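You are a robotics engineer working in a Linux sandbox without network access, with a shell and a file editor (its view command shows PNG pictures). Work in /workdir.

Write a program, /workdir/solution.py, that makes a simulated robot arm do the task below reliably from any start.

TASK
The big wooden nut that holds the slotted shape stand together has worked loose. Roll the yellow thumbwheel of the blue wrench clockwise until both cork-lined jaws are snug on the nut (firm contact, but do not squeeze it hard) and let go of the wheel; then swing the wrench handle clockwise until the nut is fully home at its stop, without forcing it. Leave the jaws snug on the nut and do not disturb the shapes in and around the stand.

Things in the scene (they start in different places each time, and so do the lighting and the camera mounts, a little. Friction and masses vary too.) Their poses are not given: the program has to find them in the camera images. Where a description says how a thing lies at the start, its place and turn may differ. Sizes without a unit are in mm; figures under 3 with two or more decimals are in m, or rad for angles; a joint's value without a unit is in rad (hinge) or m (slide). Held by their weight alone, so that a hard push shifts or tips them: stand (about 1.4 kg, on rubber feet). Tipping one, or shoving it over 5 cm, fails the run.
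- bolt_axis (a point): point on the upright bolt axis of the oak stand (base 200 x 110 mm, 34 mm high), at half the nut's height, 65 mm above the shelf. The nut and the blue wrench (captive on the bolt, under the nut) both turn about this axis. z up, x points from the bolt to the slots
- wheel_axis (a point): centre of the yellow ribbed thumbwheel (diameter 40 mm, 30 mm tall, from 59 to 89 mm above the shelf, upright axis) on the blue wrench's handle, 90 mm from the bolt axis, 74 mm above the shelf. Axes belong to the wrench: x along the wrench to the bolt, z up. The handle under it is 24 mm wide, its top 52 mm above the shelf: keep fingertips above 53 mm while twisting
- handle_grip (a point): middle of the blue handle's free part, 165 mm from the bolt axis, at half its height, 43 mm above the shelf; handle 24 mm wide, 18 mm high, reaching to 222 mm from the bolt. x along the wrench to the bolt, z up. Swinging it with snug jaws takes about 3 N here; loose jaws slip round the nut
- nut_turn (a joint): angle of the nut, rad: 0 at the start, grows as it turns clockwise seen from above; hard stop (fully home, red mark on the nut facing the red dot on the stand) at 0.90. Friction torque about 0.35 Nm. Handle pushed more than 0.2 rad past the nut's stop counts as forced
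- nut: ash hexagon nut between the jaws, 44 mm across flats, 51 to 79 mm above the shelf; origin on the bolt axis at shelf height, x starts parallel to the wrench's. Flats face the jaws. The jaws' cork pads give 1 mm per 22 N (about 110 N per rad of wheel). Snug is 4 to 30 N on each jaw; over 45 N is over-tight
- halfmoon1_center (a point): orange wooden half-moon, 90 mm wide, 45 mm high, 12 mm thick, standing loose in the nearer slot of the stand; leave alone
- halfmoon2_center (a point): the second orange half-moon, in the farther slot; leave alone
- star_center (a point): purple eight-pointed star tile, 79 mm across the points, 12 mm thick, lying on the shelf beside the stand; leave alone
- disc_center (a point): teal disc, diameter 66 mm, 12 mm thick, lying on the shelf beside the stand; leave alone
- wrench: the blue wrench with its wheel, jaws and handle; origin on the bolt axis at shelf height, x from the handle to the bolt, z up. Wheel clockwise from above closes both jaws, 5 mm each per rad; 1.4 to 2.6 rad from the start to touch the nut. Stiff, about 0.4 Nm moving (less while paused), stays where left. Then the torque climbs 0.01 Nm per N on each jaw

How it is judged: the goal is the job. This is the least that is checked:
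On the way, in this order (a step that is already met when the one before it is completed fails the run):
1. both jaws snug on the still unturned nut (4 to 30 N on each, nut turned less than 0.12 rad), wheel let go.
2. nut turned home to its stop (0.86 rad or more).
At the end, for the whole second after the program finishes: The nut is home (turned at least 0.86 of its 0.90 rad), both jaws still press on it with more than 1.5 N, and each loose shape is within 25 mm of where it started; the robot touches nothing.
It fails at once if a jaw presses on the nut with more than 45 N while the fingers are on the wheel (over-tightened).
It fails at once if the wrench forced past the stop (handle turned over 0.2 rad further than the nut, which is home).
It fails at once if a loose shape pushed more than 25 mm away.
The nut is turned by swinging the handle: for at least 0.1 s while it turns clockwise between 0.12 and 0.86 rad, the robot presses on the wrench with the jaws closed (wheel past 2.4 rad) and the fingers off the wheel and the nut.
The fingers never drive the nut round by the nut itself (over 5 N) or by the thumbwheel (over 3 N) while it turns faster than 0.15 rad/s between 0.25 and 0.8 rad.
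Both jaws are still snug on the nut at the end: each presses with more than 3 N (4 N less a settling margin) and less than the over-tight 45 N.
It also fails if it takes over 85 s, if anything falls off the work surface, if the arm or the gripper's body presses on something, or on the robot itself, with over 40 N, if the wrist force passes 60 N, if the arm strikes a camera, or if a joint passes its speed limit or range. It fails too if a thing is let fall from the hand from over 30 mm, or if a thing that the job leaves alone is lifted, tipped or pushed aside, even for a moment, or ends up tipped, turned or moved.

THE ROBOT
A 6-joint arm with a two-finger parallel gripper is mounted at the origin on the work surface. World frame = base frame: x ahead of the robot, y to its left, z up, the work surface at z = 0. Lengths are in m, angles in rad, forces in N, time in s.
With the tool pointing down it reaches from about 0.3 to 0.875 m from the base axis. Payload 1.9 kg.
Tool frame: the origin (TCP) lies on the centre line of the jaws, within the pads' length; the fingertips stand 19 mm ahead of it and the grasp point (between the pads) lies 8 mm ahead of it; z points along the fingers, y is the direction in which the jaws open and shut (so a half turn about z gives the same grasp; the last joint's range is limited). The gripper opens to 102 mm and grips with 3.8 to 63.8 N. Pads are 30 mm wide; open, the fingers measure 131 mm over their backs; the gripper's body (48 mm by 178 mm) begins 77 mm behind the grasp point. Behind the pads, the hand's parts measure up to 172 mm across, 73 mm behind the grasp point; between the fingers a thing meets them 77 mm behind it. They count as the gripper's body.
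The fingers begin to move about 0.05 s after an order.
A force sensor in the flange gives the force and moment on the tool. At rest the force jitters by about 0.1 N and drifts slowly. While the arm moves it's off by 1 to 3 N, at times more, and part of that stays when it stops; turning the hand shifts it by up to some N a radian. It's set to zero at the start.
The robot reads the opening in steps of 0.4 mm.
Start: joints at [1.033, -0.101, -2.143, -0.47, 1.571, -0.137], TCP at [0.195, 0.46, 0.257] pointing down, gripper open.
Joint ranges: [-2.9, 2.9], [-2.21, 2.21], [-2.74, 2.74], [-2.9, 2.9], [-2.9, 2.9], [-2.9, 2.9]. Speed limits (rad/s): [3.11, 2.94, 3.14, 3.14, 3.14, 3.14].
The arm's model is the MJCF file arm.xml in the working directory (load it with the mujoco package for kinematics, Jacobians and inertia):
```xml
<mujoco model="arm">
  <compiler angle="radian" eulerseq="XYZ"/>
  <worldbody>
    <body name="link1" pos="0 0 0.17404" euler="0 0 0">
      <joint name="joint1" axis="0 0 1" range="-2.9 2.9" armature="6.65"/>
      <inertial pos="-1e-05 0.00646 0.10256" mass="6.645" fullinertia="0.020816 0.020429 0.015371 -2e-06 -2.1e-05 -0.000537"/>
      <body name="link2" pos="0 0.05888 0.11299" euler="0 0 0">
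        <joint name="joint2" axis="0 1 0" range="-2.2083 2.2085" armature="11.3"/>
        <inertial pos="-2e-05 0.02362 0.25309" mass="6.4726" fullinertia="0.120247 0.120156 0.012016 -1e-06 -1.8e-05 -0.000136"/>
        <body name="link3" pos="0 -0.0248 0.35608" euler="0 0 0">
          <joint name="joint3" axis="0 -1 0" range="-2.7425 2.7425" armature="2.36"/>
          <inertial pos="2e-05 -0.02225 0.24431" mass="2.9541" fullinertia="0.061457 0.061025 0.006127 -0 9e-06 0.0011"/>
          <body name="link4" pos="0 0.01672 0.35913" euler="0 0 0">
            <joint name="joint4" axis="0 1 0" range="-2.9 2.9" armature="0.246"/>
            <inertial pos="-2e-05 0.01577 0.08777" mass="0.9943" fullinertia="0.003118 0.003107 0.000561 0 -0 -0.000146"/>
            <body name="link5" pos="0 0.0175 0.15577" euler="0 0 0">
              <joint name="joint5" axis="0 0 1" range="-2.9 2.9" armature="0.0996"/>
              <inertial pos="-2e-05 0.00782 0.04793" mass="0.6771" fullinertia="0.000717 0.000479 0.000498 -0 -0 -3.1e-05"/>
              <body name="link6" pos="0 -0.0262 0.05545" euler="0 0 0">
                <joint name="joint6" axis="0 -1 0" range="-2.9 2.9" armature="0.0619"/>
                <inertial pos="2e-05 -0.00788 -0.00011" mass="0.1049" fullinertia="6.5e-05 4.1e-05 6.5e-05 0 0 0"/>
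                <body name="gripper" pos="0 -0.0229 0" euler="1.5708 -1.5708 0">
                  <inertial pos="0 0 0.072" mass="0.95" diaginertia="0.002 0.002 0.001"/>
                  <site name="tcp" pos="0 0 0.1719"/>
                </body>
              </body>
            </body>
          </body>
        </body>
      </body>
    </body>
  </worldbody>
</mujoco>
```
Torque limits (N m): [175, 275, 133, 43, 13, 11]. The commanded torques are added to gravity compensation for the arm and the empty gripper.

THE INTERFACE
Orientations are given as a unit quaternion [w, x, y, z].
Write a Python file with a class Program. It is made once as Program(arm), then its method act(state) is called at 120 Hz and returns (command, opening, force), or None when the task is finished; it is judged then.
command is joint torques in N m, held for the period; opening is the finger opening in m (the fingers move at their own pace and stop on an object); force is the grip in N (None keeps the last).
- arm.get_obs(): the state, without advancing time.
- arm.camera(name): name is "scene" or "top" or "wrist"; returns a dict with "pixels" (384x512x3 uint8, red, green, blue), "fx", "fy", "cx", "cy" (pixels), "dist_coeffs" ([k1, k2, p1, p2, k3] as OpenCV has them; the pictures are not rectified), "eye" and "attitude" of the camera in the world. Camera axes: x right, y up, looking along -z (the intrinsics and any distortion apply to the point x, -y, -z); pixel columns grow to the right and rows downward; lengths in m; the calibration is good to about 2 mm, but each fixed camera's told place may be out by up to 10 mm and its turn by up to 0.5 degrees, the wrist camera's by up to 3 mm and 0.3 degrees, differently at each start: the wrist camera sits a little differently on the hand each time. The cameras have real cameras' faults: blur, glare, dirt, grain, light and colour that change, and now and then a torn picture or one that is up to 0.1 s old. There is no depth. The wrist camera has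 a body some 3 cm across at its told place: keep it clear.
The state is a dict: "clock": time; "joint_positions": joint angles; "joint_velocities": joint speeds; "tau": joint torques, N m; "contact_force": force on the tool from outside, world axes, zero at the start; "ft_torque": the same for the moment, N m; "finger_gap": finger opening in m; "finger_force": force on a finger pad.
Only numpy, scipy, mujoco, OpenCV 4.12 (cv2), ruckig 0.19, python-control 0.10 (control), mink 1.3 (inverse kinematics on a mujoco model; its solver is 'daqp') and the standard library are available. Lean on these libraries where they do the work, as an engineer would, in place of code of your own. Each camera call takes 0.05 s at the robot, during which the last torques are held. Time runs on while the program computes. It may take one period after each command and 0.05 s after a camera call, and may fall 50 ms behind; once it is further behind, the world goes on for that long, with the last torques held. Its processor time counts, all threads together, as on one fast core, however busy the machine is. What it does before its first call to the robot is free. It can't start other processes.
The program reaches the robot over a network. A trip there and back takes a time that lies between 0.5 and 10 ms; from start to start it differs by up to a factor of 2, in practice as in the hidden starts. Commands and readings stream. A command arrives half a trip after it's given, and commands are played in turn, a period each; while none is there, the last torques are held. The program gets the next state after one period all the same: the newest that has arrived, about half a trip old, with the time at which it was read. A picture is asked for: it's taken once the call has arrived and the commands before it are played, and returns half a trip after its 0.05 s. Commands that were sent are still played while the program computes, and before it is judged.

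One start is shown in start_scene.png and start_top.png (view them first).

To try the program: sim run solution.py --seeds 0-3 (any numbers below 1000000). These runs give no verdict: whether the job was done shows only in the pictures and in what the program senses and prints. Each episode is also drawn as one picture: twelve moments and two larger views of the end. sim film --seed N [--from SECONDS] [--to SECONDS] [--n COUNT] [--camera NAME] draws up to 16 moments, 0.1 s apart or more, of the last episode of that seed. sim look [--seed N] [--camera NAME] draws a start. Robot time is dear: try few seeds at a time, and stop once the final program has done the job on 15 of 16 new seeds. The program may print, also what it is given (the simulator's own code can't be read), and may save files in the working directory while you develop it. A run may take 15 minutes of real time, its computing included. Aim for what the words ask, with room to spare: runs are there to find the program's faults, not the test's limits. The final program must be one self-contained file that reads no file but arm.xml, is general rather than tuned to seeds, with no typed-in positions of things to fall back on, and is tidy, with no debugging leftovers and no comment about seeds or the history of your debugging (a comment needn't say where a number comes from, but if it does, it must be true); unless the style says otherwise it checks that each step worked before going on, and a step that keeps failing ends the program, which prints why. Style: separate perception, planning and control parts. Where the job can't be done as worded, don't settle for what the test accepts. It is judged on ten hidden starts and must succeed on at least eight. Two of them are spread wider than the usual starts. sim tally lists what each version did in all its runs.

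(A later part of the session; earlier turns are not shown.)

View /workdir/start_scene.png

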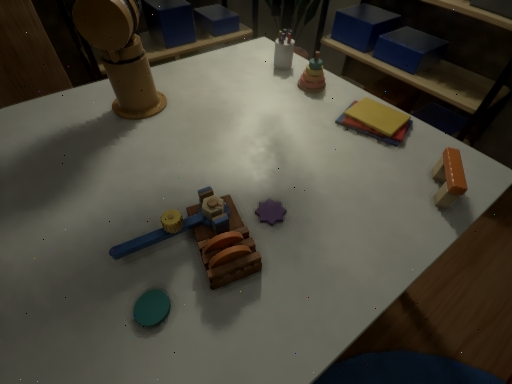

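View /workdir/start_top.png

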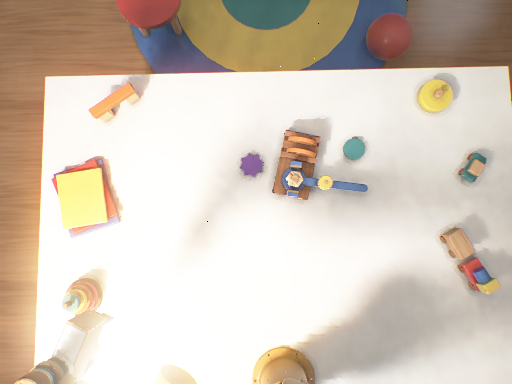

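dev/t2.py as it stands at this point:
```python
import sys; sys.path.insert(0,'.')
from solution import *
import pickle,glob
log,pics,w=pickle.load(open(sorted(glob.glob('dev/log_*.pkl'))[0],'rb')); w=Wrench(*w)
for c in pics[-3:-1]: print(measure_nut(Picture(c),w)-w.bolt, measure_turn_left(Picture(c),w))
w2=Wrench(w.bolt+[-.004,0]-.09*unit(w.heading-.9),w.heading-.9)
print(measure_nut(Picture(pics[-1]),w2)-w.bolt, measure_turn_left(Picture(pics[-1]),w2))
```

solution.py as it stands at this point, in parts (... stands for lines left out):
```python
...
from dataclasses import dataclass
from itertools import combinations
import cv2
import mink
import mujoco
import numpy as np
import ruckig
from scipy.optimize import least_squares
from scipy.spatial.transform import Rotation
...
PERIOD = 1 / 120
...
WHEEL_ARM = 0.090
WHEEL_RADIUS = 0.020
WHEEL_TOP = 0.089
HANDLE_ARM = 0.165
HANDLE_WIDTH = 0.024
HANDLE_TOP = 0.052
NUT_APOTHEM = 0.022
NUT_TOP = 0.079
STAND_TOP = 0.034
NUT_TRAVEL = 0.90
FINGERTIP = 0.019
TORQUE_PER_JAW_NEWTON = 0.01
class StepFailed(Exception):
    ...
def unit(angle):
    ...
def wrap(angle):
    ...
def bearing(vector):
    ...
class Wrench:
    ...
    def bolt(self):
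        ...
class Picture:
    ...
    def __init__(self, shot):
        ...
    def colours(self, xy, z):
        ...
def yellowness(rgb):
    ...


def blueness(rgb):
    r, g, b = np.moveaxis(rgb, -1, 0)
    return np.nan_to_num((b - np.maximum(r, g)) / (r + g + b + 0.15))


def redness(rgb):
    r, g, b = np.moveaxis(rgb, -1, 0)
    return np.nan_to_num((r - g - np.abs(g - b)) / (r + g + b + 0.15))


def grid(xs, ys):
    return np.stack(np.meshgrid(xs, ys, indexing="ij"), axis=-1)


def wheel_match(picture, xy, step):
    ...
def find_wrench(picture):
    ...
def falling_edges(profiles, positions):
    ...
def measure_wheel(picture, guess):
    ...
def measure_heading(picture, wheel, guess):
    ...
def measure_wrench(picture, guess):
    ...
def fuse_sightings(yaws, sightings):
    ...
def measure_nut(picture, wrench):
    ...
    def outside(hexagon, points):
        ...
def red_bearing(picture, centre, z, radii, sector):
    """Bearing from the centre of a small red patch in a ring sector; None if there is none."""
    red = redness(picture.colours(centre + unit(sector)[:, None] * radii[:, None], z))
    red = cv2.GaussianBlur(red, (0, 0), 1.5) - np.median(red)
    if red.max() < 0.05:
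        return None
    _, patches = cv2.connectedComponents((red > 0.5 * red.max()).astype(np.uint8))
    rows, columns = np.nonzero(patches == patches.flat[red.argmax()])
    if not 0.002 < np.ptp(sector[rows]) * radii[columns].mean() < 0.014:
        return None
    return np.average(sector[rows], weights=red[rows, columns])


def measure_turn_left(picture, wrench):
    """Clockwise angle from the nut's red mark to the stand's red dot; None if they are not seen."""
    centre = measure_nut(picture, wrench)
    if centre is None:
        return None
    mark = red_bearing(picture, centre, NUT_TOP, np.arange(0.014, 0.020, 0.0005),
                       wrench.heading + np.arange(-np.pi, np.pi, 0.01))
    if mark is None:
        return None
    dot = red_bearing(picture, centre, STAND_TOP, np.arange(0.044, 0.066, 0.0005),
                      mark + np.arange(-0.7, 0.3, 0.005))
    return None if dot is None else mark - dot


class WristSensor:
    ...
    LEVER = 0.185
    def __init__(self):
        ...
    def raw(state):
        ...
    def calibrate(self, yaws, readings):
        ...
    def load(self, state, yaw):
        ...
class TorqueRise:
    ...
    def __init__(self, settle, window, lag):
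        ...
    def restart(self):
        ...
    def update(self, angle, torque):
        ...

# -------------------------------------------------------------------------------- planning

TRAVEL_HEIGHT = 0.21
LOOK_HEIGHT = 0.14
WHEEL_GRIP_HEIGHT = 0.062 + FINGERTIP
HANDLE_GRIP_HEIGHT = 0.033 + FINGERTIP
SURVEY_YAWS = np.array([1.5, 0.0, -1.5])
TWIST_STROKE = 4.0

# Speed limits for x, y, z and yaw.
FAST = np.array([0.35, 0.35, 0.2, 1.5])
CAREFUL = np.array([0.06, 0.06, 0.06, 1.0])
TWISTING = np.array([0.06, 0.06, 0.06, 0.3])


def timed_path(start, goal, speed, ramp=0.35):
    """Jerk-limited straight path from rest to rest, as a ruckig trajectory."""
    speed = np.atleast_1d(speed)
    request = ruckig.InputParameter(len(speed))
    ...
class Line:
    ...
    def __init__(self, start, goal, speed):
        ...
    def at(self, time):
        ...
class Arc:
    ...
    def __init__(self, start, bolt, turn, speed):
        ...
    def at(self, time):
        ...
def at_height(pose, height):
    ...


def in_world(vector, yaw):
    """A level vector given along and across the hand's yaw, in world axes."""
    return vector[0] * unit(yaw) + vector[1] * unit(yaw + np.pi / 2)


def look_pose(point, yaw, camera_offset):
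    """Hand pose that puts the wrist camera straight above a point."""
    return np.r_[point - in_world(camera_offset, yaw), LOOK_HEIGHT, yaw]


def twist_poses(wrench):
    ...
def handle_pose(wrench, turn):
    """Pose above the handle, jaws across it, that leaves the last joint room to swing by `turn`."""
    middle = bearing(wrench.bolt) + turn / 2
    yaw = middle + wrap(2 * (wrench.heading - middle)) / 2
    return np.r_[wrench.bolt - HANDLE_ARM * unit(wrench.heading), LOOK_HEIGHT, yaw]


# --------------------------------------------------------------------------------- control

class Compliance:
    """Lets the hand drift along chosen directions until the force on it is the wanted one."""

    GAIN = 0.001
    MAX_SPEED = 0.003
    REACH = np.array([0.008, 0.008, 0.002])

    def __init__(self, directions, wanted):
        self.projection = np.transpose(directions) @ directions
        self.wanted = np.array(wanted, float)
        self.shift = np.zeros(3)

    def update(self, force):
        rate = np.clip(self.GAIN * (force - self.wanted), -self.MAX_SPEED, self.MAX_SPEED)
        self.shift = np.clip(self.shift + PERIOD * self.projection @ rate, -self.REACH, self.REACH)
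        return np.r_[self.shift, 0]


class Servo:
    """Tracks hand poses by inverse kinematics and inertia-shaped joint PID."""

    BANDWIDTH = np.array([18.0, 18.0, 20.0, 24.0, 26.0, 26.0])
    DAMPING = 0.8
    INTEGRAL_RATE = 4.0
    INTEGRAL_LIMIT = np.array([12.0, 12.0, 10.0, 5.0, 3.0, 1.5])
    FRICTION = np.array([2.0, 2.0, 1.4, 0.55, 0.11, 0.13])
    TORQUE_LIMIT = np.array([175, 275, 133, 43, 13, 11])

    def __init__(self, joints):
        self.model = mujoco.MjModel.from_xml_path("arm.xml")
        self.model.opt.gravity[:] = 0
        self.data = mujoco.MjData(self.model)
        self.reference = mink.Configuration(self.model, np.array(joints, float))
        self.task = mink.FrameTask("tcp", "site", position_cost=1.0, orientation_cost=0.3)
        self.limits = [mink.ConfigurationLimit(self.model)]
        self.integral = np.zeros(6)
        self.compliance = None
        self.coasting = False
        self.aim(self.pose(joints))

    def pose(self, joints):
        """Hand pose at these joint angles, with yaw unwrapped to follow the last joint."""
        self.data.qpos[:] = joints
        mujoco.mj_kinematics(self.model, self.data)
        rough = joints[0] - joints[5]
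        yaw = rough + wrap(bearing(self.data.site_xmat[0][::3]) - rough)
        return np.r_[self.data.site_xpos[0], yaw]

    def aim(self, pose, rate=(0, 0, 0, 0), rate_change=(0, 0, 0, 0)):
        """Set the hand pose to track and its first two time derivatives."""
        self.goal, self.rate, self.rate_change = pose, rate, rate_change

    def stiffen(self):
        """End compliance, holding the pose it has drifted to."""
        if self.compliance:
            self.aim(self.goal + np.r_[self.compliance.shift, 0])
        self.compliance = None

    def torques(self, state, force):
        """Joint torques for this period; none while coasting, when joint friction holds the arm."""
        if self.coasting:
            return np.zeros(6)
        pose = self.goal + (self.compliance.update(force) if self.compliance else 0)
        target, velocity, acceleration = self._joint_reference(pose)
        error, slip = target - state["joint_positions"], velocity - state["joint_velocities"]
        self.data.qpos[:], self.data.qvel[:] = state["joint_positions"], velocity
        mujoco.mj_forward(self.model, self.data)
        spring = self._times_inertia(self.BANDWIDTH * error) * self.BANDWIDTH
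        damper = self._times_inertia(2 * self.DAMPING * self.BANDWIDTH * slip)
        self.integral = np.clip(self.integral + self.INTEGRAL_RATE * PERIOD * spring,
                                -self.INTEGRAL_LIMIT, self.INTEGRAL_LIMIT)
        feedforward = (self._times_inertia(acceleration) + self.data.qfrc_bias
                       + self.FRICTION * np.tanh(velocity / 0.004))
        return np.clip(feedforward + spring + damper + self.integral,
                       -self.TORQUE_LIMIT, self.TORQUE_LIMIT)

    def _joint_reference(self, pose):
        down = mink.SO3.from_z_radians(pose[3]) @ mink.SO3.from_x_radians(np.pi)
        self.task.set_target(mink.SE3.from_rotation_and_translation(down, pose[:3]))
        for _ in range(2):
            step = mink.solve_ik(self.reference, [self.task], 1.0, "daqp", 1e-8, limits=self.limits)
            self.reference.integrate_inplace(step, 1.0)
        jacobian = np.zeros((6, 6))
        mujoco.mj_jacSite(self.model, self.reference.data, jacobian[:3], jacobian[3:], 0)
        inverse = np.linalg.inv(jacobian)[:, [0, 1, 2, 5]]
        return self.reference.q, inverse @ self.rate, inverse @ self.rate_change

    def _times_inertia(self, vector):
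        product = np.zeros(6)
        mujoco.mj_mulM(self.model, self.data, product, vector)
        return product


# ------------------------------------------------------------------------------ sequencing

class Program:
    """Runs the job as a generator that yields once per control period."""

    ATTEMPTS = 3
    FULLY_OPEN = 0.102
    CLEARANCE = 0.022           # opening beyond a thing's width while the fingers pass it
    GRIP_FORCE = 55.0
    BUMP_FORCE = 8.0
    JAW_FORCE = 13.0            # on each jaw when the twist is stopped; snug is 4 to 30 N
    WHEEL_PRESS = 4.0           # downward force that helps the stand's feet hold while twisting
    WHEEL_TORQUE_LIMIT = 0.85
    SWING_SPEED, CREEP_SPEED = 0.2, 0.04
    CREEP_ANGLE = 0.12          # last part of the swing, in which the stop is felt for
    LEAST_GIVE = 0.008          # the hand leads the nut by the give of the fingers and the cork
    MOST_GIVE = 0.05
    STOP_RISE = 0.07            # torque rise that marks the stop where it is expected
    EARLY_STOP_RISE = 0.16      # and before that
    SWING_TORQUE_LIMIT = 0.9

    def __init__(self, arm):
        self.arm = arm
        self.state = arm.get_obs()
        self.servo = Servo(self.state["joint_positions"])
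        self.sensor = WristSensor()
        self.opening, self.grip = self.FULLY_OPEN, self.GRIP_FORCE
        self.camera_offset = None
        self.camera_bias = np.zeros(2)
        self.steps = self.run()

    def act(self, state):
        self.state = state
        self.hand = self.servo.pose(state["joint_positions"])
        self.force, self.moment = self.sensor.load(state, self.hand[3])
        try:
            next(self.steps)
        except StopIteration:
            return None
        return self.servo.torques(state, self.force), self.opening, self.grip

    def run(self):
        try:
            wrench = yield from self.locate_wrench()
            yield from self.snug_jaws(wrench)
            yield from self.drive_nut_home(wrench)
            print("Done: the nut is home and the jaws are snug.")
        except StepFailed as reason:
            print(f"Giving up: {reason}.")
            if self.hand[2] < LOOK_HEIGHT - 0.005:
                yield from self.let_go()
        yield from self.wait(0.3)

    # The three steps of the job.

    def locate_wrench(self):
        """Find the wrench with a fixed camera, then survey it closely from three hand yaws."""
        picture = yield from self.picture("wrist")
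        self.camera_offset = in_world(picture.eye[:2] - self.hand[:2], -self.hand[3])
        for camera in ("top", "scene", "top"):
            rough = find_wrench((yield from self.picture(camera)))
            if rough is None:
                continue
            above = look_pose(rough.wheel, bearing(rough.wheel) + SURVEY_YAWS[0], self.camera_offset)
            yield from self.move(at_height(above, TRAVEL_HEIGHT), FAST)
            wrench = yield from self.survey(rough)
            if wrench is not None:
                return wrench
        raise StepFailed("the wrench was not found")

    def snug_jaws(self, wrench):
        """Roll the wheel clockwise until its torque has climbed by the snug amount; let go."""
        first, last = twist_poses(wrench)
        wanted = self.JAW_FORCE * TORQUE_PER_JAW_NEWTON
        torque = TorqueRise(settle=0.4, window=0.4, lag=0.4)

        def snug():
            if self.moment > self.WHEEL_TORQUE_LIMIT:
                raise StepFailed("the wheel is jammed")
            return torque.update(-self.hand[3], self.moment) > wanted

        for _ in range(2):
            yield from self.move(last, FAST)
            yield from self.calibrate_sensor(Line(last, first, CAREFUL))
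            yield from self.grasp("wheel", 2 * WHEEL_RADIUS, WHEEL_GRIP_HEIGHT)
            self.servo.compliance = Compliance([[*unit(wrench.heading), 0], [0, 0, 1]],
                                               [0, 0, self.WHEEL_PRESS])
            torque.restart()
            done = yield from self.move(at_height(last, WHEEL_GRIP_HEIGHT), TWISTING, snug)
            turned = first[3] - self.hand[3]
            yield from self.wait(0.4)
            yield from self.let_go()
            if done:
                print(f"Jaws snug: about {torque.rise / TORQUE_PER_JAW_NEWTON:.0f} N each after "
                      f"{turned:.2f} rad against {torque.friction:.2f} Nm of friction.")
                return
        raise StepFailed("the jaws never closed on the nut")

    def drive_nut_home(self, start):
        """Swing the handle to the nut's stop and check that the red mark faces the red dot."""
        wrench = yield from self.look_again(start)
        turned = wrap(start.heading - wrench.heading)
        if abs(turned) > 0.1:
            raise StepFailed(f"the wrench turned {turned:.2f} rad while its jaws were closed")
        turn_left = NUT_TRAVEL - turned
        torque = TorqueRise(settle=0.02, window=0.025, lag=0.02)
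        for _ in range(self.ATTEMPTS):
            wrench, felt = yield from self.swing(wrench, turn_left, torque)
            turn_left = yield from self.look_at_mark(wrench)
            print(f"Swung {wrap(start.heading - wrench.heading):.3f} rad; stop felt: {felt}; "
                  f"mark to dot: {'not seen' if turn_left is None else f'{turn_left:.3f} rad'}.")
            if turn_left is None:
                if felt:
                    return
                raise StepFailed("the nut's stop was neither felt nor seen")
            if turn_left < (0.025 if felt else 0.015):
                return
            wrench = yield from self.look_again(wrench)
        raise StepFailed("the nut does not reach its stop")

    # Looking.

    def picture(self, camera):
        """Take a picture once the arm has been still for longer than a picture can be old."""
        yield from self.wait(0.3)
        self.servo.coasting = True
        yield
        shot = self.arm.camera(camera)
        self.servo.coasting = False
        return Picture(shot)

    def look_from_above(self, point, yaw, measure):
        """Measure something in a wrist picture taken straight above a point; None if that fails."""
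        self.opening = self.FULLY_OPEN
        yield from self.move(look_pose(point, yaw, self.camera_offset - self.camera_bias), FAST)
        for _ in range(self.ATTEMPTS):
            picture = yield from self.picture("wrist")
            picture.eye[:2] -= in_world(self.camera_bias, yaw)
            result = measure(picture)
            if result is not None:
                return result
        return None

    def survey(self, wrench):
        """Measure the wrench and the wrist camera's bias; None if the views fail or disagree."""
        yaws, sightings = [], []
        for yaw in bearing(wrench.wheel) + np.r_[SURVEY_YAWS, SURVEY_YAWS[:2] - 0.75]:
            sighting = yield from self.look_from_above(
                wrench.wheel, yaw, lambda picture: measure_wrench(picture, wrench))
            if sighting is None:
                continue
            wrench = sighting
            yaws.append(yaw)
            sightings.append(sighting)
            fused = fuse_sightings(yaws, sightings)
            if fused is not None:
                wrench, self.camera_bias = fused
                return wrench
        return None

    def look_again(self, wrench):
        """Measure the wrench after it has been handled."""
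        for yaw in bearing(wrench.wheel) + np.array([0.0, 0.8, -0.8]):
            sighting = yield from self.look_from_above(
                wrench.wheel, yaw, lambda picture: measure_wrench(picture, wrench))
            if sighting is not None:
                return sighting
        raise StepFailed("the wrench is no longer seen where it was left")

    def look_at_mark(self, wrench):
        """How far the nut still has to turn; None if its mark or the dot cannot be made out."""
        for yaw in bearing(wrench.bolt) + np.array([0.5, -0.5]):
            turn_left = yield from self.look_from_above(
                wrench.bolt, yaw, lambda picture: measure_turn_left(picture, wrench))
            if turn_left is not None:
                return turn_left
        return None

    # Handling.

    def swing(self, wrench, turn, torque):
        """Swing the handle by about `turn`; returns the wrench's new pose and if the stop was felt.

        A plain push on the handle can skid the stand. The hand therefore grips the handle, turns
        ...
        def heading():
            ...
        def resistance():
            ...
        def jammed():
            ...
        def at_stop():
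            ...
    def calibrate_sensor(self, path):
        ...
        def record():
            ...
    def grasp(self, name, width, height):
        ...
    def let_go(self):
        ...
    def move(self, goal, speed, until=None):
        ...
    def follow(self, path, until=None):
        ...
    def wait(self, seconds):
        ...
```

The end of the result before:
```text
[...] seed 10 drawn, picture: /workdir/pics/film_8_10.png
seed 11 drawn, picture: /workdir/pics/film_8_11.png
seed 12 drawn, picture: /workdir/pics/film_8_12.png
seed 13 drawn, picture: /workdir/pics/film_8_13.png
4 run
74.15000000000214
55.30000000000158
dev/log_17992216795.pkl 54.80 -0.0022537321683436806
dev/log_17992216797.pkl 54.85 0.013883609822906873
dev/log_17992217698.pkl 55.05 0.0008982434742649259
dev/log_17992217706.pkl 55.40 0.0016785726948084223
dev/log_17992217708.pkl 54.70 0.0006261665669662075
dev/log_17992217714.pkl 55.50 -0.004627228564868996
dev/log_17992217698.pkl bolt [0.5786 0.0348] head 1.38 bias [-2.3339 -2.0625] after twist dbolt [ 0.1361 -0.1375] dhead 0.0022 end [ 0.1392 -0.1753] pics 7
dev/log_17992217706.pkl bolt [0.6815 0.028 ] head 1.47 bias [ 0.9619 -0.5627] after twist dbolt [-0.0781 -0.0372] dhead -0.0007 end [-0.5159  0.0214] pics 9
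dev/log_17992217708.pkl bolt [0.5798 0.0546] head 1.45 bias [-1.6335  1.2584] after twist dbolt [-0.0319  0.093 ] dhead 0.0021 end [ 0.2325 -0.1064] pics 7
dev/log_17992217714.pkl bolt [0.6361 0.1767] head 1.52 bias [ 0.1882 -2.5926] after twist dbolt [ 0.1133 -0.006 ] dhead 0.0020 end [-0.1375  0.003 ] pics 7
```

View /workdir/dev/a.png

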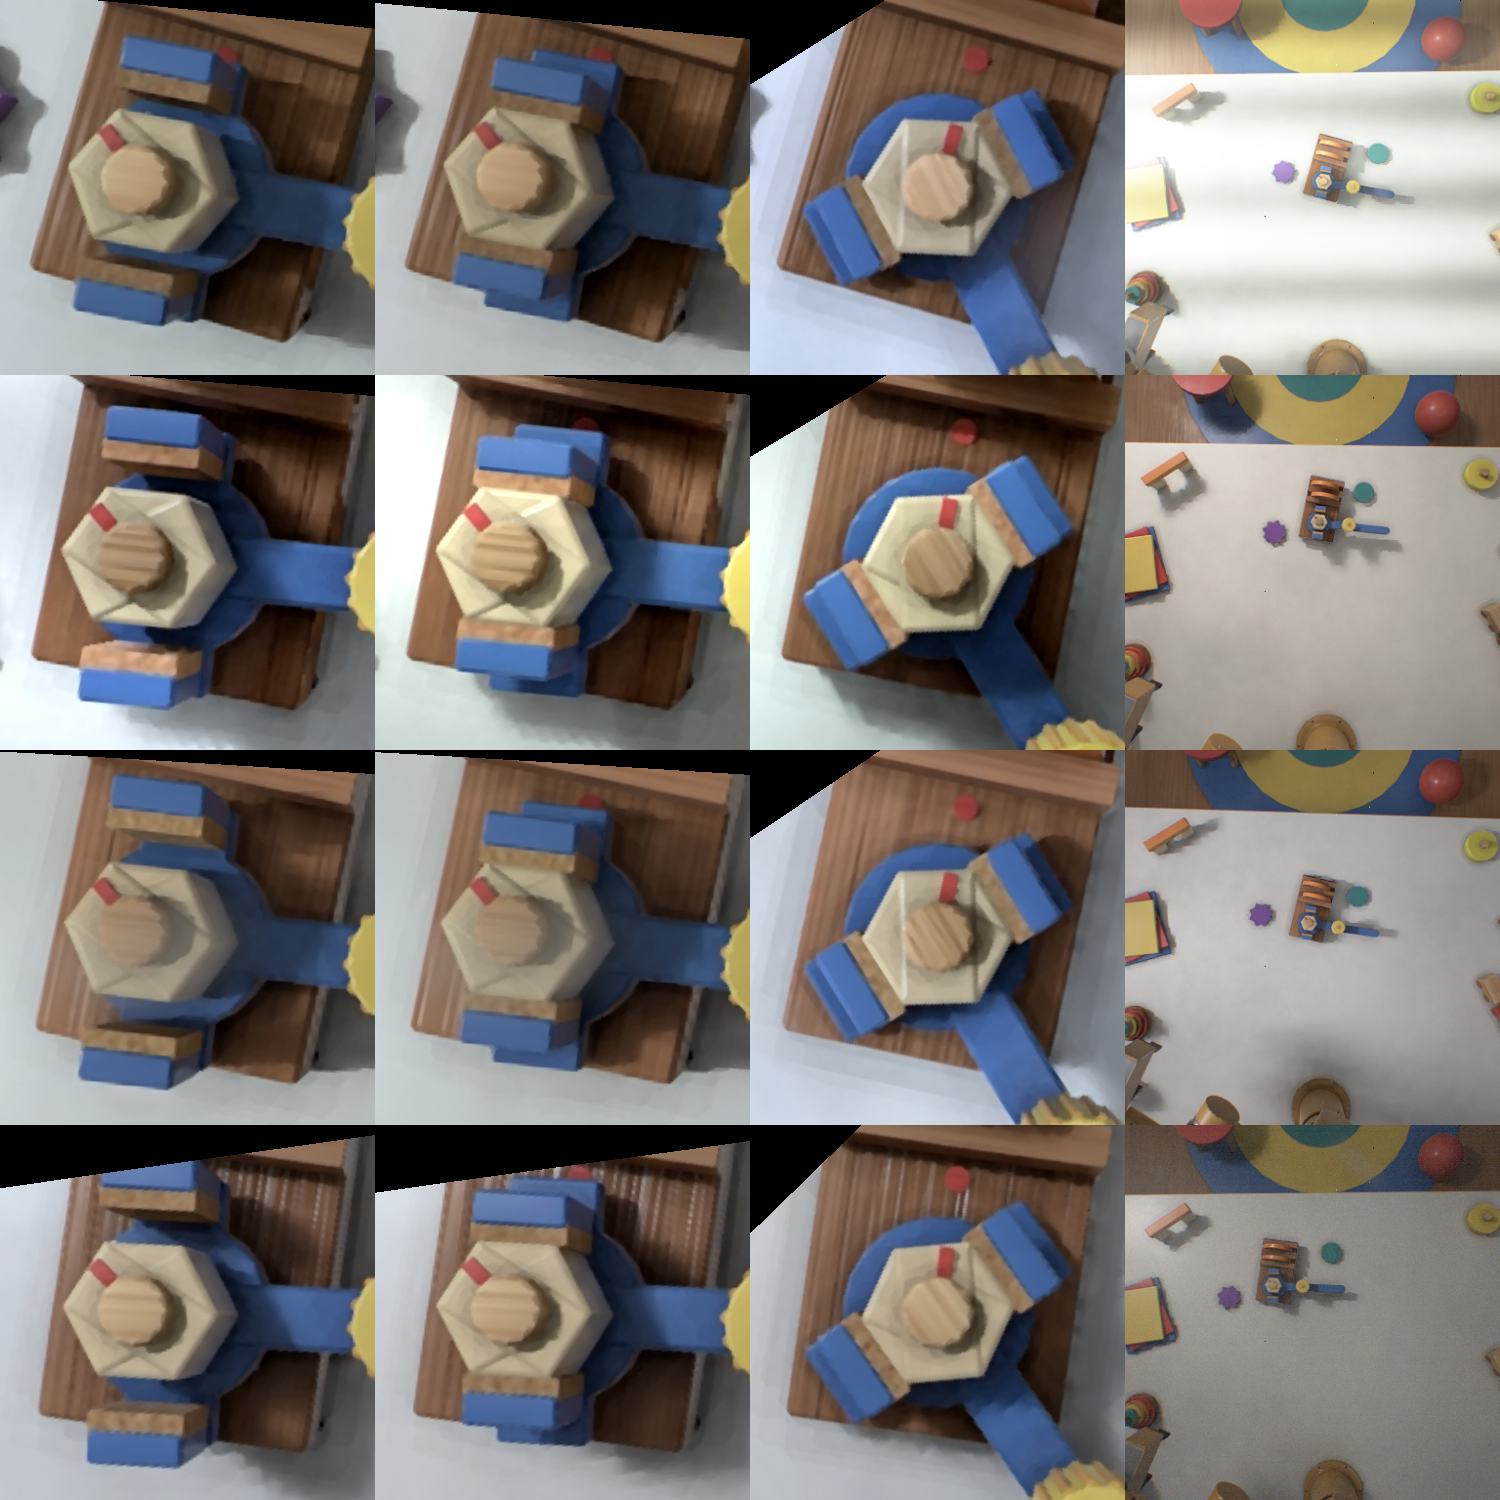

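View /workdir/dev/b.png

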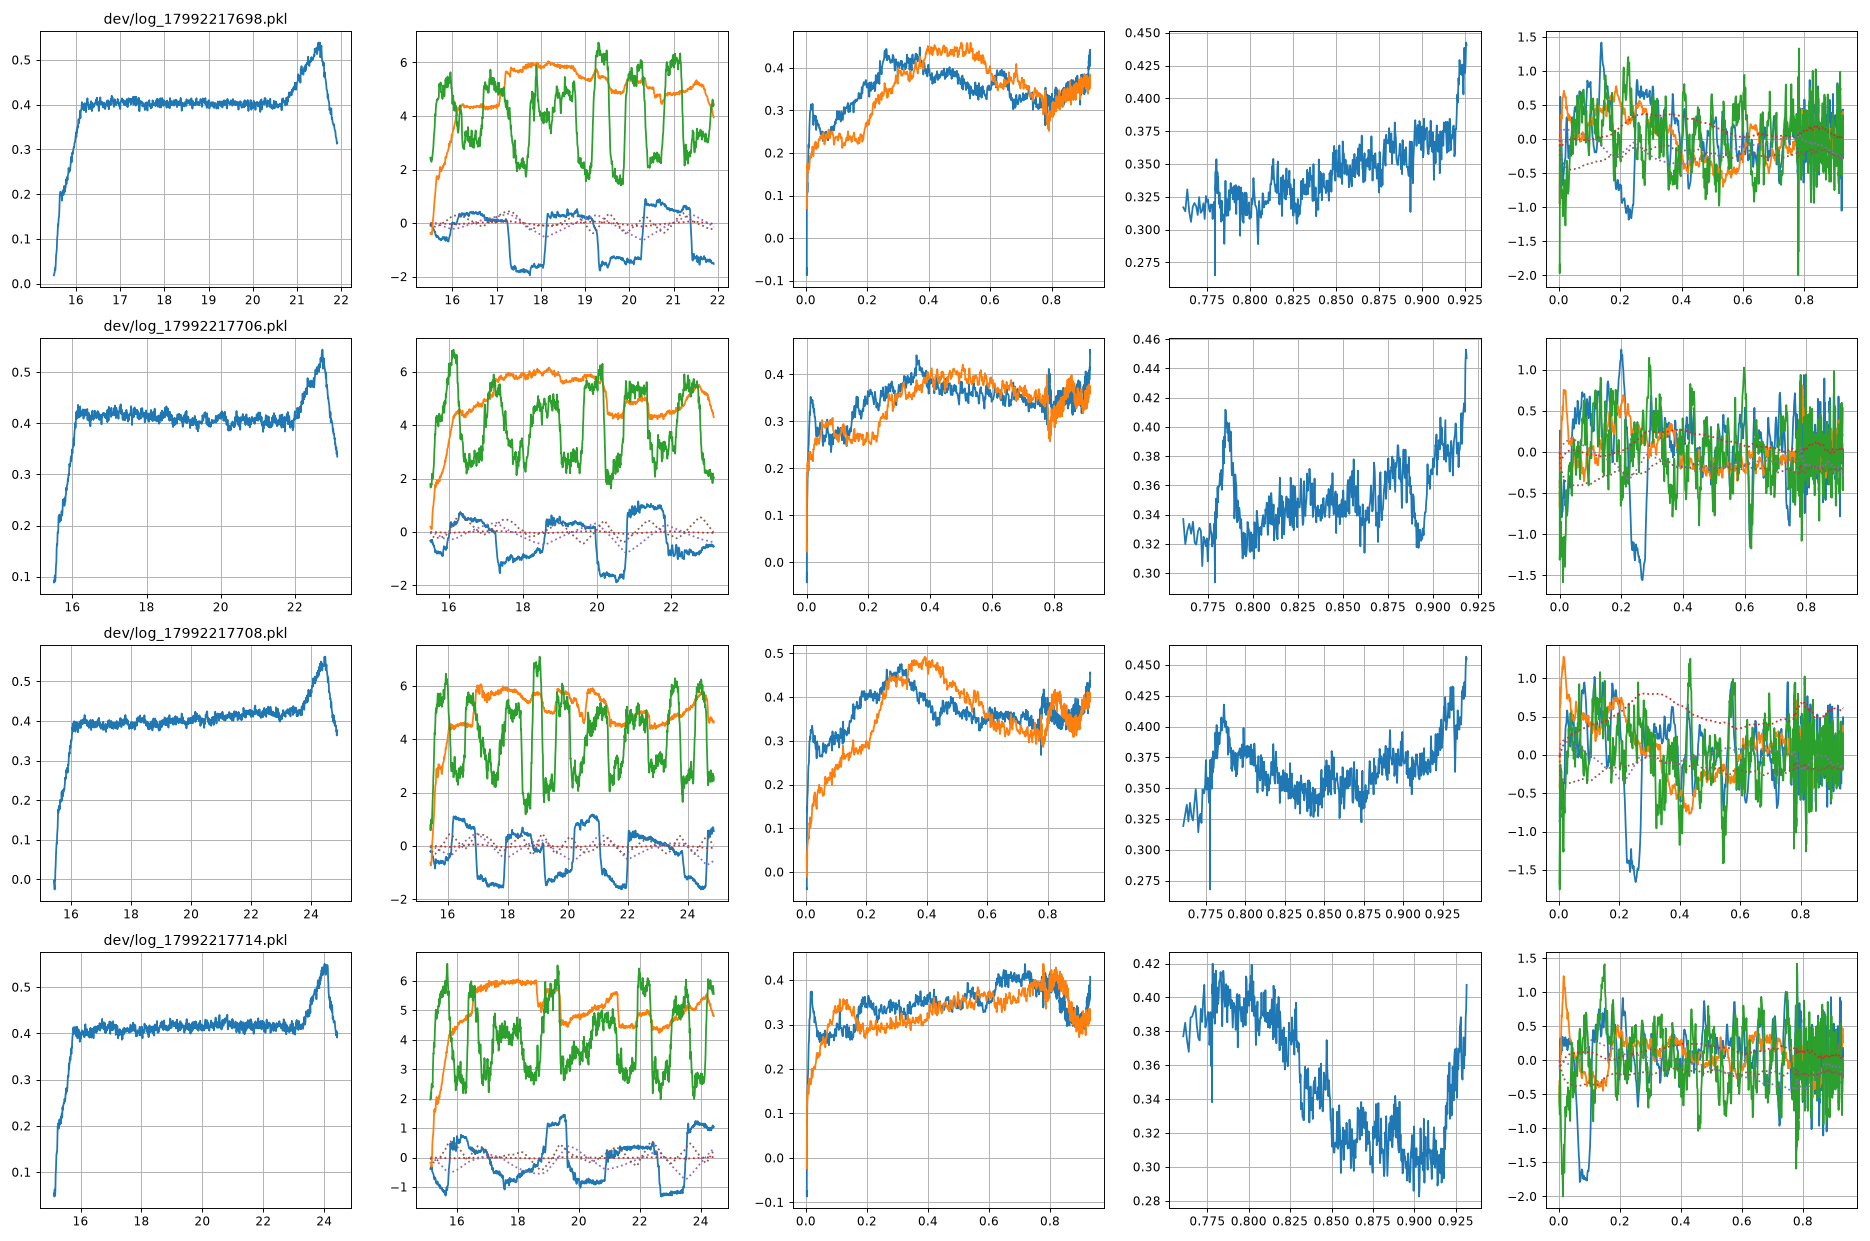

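```bash
cd /workdir; cat > dev/stress.py <<'EOF'
import sys; sys.path.insert(0,'.')
from solution import *
import pickle,glob
np.set_printoptions(precision=2,suppress=True)
rng=np.random.default_rng(0)
def bad(c):
    im=c['pixels'].astype(np.float32)*rng.uniform(.4,1.7)*rng.uniform(.8,1.2,3)
    y,x=np.mgrid[:384,:512]; g=np.exp(-((x-rng.uniform(100,400))**2+(y-rng.uniform(50,250))**2)/2/rng.uniform(30,90)**2)
    im+=g[...,None]*rng.uniform(0,130); im=cv2.GaussianBlur(im,(0,0),rng.uniform(.3,1.5))+rng.normal(0,rng.uniform(1,7),im.shape)
    return dict(c,pixels=np.clip(im,0,255).astype(np.uint8))
N=12; tot=np.zeros(6); fails=[]
for fn in sorted(glob.glob('dev/log_*.pkl'))[1:]:
    log,pics,ev=pickle.load(open(fn,'rb')); w=Wrench(*ev[0][2:4]); bias=ev[0][4]
    if ev[-1][0]!='mark': continue
    def P(c):
        p=Picture(c); p.eye[:2]-=in_world(bias,c['hand'][3]); return p
    r=[find_wrench(Picture(bad(pics[1]))) for _ in range(N)]
    ok=sum(x is not None and np.linalg.norm(x.wheel-w.wheel)<.03 and abs(wrap(x.heading-w.heading))<.2 for x in r)
    r0=find_wrench(Picture(pics[1])); out=f'{fn[-9:-4]} top {ok}/{N} none {sum(x is None for x in r)} err {(r0.wheel-w.wheel)*1000} {wrap(r0.heading-w.heading):.2f} |'
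    for c in pics[2:]:
        if c['t']>ev[1][1]: break
        m=measure_wrench(P(c),Wrench(w.wheel+[.01,.01],w.heading+.06))
        if m is None: fails.append(c['pixels'][...,::-1]); print('fail',measure_wheel(P(c),w.wheel),measure_heading(P(c),w.wheel,w.heading))
        r=[measure_wrench(P(bad(c)),Wrench(w.wheel+[.01,.01],w.heading+.06)) for _ in range(N)]; r=[x for x in r if x]
        out+=f' {len(r)}'+(f':{max(np.linalg.norm(x.wheel-w.wheel) for x in r)*1000:.1f}mm,{max(abs(x.heading-w.heading) for x in r):.3f}' if r else '')
    r=[measure_turn_left(P(bad(pics[-1])),Wrench(*ev[-1][2:4])) for _ in range(N)]; r=[x for x in r if x is not None]
    print(out,'| mark',len(r),'%.3f %.3f'%(min(r),max(r)) if r else '')
if fails: cv2.imwrite('dev/a.png',np.hstack(fails[:4]))
EOF
python dev/stress.py
```

View /workdir/pics/film_8_12.png

```text
16795 top 12/12 none 0 err [10.05  0.58] 0.05 | 12:0.9mm,0.001 11:0.5mm,0.003 12:0.3mm,0.004 12:0.7mm,0.003 | mark 12 -0.018 0.003
16797 top 11/12 none 0 err [-9.16 13.73] 0.06 | 12:0.9mm,0.004 12:0.9mm,0.003 12:0.3mm,0.002 12:0.2mm,0.002 | mark 12 -0.016 0.046
17698 top 9/12 none 3 err [-10.45  -0.49] 0.05 | 12:0.6mm,0.003 12:1.1mm,0.003 11:0.2mm,0.007 12:0.6mm,0.004 | mark 12 -0.025 0.003
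17706 top 12/12 none 0 err [-1.09  7.46] 0.07 | 12:0.3mm,0.004 12:0.7mm,0.002 12:0.6mm,0.005 12:0.7mm,0.003 | mark 12 -0.019 0.359
17708 top 12/12 none 0 err [-0.16  1.75] -0.06 | 12:0.3mm,0.002 11:0.6mm,0.004 11:0.7mm,0.003 12:0.5mm,0.003 | mark 12 -0.057 0.005
17714 top 11/12 none 1 err [9.74 6.13] 0.05 | 12:0.4mm,0.005 11:0.4mm,0.003 12:0.5mm,0.002 12:0.4mm,0.006 | mark 11 -0.015 0.005
```

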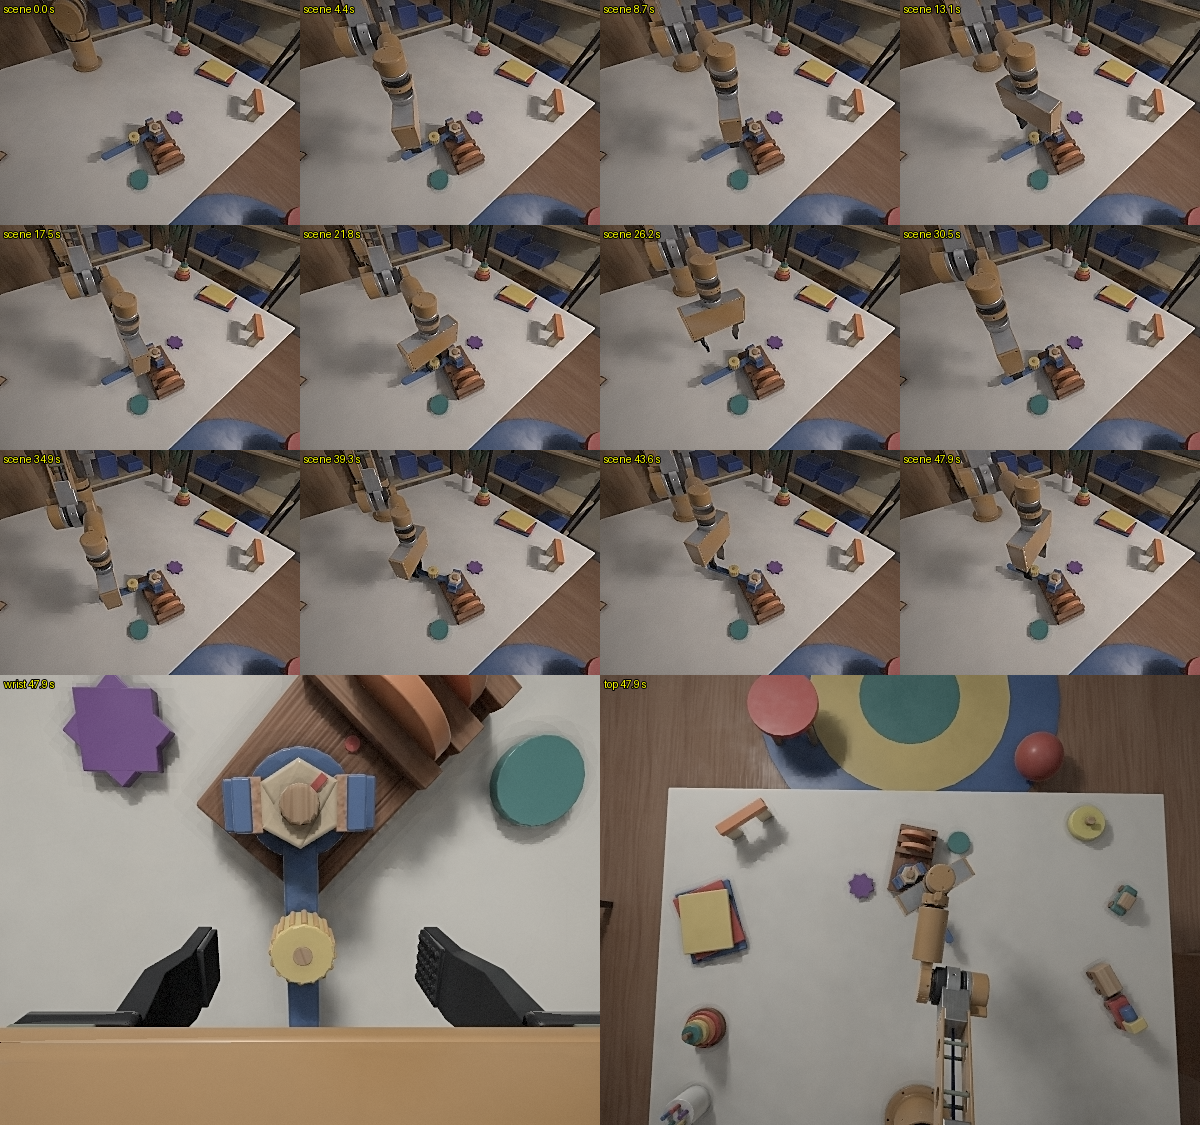

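```bash
cd /workdir; cat > dev/t3.py <<'EOF'
import sys; sys.path.insert(0,'.')
from solution import *
import pickle,glob
log,pics,ev=pickle.load(open('dev/log_17992217706.pkl','rb')); w=Wrench(*ev[-1][2:4])
print([(c['name'],c['t']) for c in pics],[e[:2] for e in ev])
ims=[]
for c in pics[-3:]:
    p=Picture(c); n=measure_nut(p,w); print(n, measure_turn_left(p,w))
    o=np.arange(-.07,.07,.0003); col=p.colours(w.bolt+grid(-o,-o),STAND_TOP)
    ims.append(np.vstack([np.nan_to_num(col)[...,::-1]*170,np.dstack([redness(col)*500+60]*3)]))
cv2.imwrite('dev/a.png',np.clip(np.hstack(ims),0,255).astype(np.uint8))
EOF
python dev/t3.py
```

View /workdir/dev/a.png

```text
[('wrist', 0.3083), ('top', 0.625), ('wrist', 3.975), ('wrist', 5.775), ('wrist', 7.575), ('wrist', 26.15), ('wrist', 45.4917), ('wrist', 45.8), ('wrist', 46.1083)] [('snug', 7.575), ('swing', 26.15), ('mark', 44.45)]
[0.68215908 0.02799048] None
[0.68213835 0.02800319] None
[0.68212391 0.02810348] 0.0016785726948084223
```

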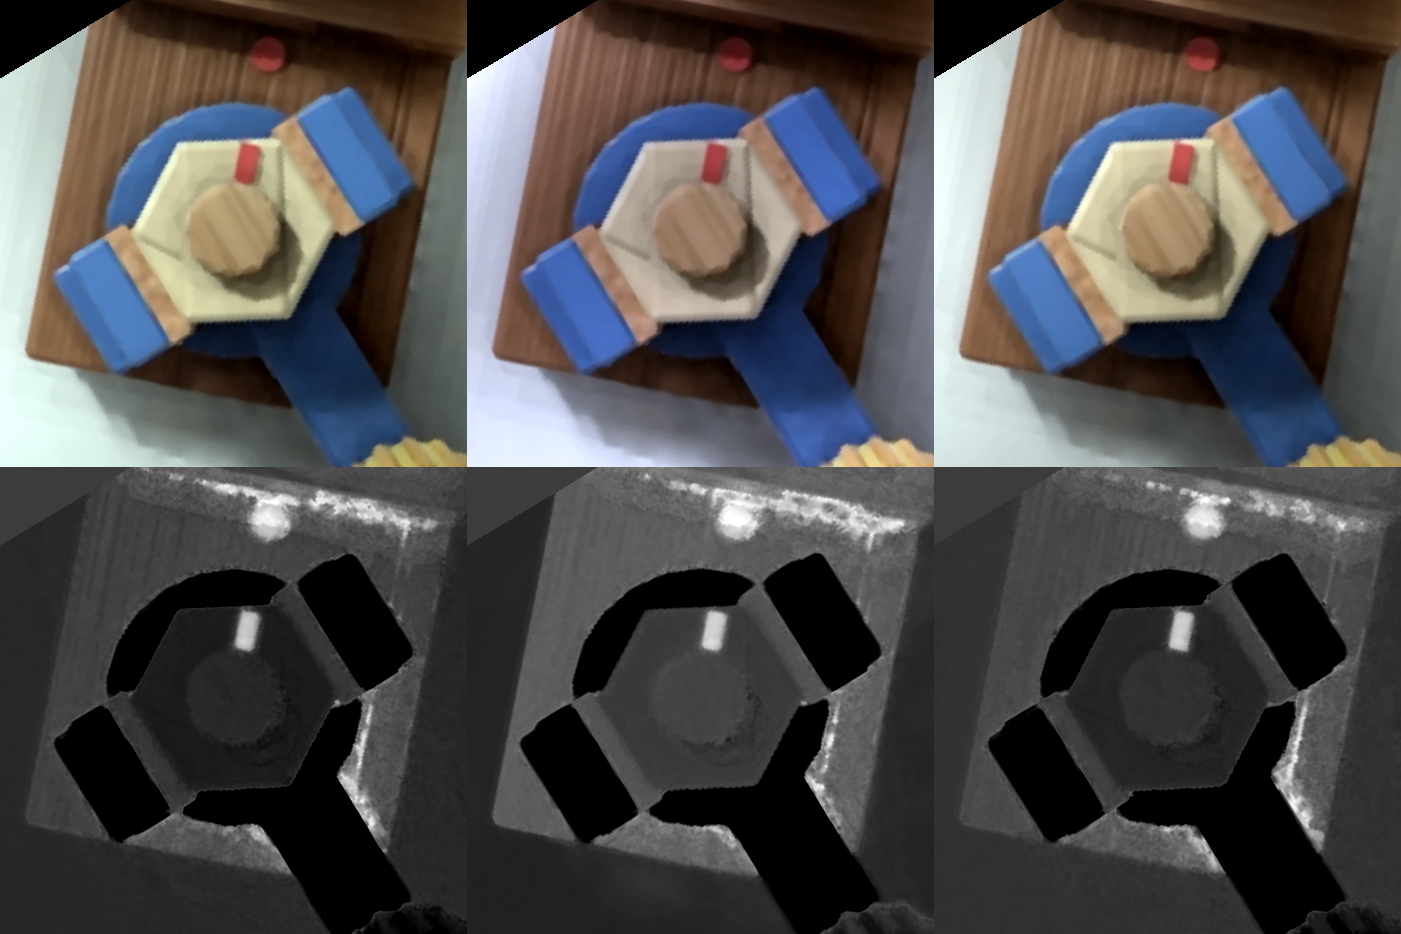

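```bash
cd /workdir; python - <<'EOF'
s=open('solution.py').read()
def rep(a,b):
    global s
    assert s.count(a)==1,a
    s=s.replace(a,b)
rep('''def redness(rgb):
    r, g, b = np.moveaxis(rgb, -1, 0)
    return np.nan_to_num((r - g - np.abs(g - b)) / (r + g + b + 0.15))''','''def redness(rgb):
    """Only partly normalised by brightness, because oak in deep shadow has a red hue too."""
    r, g, b = np.moveaxis(rgb, -1, 0)
    return np.nan_to_num((r - g - np.abs(g - b)) / (r + g + b + 1.0))''')
rep("red.max() < 0.05","red.max() < 0.025")
rep("np.arange(0.044, 0.066, 0.0005)","np.arange(0.050, 0.058, 0.0005)")
a=s.index('        for camera in ("top", "scene", "top"):'); b=s.index('    def snug_jaws')
s=s[:a]+'''        for _ in range(2):
            overviews = [(yield from self.picture("top")), (yield from self.picture("scene"))]
            for rough in filter(None, map(find_wrench, overviews)):
                wrench = yield from self.survey(rough)
                if wrench is not None:
                    return wrench
        raise StepFailed("the wrench was not found")

'''+s[b:]
rep('''def look_pose(point, yaw, camera_offset):''','''def look_pose(point, yaw, height, camera_offset):''')
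rep("in_world(camera_offset, yaw), LOOK_HEIGHT, yaw]","in_world(camera_offset, yaw), height, yaw]")
a=s.index('    def look_from_above'); b=s.index('    # Handling.')
s=s[:a]+'''    def look_from_above(self, point, yaw, height, measure):
        """Measure something in a wrist picture taken straight above a point; None if that fails."""
        self.opening = self.FULLY_OPEN
        yield from self.move(look_pose(point, yaw, height, self.camera_offset - self.camera_bias), FAST)
        for _ in range(self.ATTEMPTS):
            picture = yield from self.picture("wrist")
            picture.eye[:2] -= in_world(self.camera_bias, yaw)
            result = measure(picture)
            if result is not None:
                return result
        return None

    def sight_wrench(self, guess, yaws, height=LOOK_HEIGHT):
        """The wrench as seen from the first of these hand yaws that shows it, or None."""
        for yaw in yaws:
            sighting = yield from self.look_from_above(
                guess.wheel, yaw, height, lambda picture: measure_wrench(picture, guess))
            if sighting is not None:
                return sighting
        return None

    def survey(self, rough):
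        """Measure the wrench and the wrist camera's bias; None if the views fail or disagree.

        The hand stays high until the wrist camera has confirmed that the wrench is below it.
        """
        view_yaws = bearing(rough.wheel) + SURVEY_YAWS
        yield from self.move(at_height(self.servo.goal, max(self.hand[2], TRAVEL_HEIGHT)), FAST)
        wrench = yield from self.sight_wrench(rough, view_yaws[:2], TRAVEL_HEIGHT)
        if wrench is None:
            return None
        yaws, sightings = [], []
        for yaw in view_yaws:
            sighting = yield from self.sight_wrench(wrench, [yaw])
            if sighting is not None:
                yaws.append(yaw)
                sightings.append(sighting)
                fused = fuse_sightings(yaws, sightings)
                if fused is not None:
                    wrench, self.camera_bias = fused
                    return wrench
        return None

    def look_again(self, wrench):
        """Measure the wrench after it has been handled."""
        sighting = yield from self.sight_wrench(wrench, bearing(wrench.wheel) + CHECK_YAWS)
        if sighting is None:
            raise StepFailed("the wrench is no longer seen where it was left")
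        return sighting

    def look_at_mark(self, wrench):
        """How far the nut still has to turn; None if its mark or the dot cannot be made out.

        A nut that looks short of home is looked at from other sides and the least reading counts.
        """
        readings = []
        for yaw in bearing(wrench.bolt) + CHECK_YAWS:
            reading = yield from self.look_from_above(
                wrench.bolt, yaw, LOOK_HEIGHT, lambda picture: measure_turn_left(picture, wrench))
            if reading is not None:
                readings.append(reading)
                if reading < self.HOME_TOLERANCE:
                    break
        return min(readings, default=None)

'''+s[b:]
rep('''SURVEY_YAWS = np.array([1.5, 0.0, -1.5])
TWIST_STROKE = 4.0
''','''TWIST_STROKE = 4.0

# Hand yaws for looking, relative to the bearing from the robot's base; the later ones are spares.
SURVEY_YAWS = np.array([1.5, 0.0, -1.5, -0.75, 0.75])
CHECK_YAWS = np.array([0.0, 0.7, -0.7])
''')
rep('''            if turn_left < (0.025 if felt else 0.015):
                return
''','''            if turn_left < self.HOME_TOLERANCE:
                return
            turn_left = min(turn_left, self.CREEP_ANGLE)
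''')
rep('''    SWING_TORQUE_LIMIT = 0.9
''','''    SWING_TORQUE_LIMIT = 0.9
    HOME_TOLERANCE = 0.02       # between the nut's mark and the stand's dot
''')
open('solution.py','w').write(s)
EOF
python dev/stress.py; python dev/t2.py
# exercise the retry paths once: short first twist stroke and a swing that stops short
cat solution.py dev/tail.py > dev/retry.py; cat >> dev/retry.py <<'EOF'
TWIST_STROKE = 2.05
NUT_TRAVEL = 0.80
EOF
sim run dev/retry.py --seeds 10
```

```text
16795 top 12/12 none 0 err [10.05  0.58] 0.05 | 12:0.9mm,0.001 11:0.5mm,0.003 12:0.3mm,0.004 12:0.7mm,0.003 | mark 12 -0.018 0.004
16797 top 11/12 none 0 err [-9.16 13.73] 0.06 | 12:0.9mm,0.004 12:0.9mm,0.003 12:0.3mm,0.002 12:0.2mm,0.002 | mark 12 -0.011 0.042
17698 top 9/12 none 3 err [-10.45  -0.49] 0.05 | 12:0.6mm,0.003 12:1.1mm,0.003 11:0.2mm,0.007 12:0.6mm,0.004 | mark 12 -0.027 0.002
17706 top 12/12 none 0 err [-1.09  7.46] 0.07 | 12:0.3mm,0.004 12:0.7mm,0.002 12:0.6mm,0.005 12:0.7mm,0.003 | mark 12 -0.018 0.001
17708 top 12/12 none 0 err [-0.16  1.75] -0.06 | 12:0.3mm,0.002 11:0.6mm,0.004 11:0.7mm,0.003 12:0.5mm,0.003 | mark 12 -0.059 0.005
17714 top 11/12 none 1 err [9.74 6.13] 0.05 | 12:0.4mm,0.005 11:0.4mm,0.003 12:0.5mm,0.002 12:0.4mm,0.006 | mark 11 -0.014 0.005
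[-0.00149678  0.00062782] None
[-0.00114486  0.00080167] None
[-0.00595099  0.006199  ] 0.09420920936786836
seed 10: ran (73.12 s, 0.32 s of it while the program computed)
  peaks (forces smoothed over 0.04 s; joint_speed as a share of its limit): {'wrist_N': 7.89, 'joint_speed': 0.58}
  printed:
    Jaws snug: about 13 N each after 0.62 rad against 0.43 Nm of friction.
    Swung 0.847 rad; stop felt: False; mark to dot: 0.059 rad.
    Swung 0.940 rad; stop felt: False; mark to dot: -0.005 rad.
    Done: the nut is home and the jaws are snug.
    dev/log_17992219141.pkl
seed 10 drawn, picture: /workdir/pics/film_9_10.png
1 run
```

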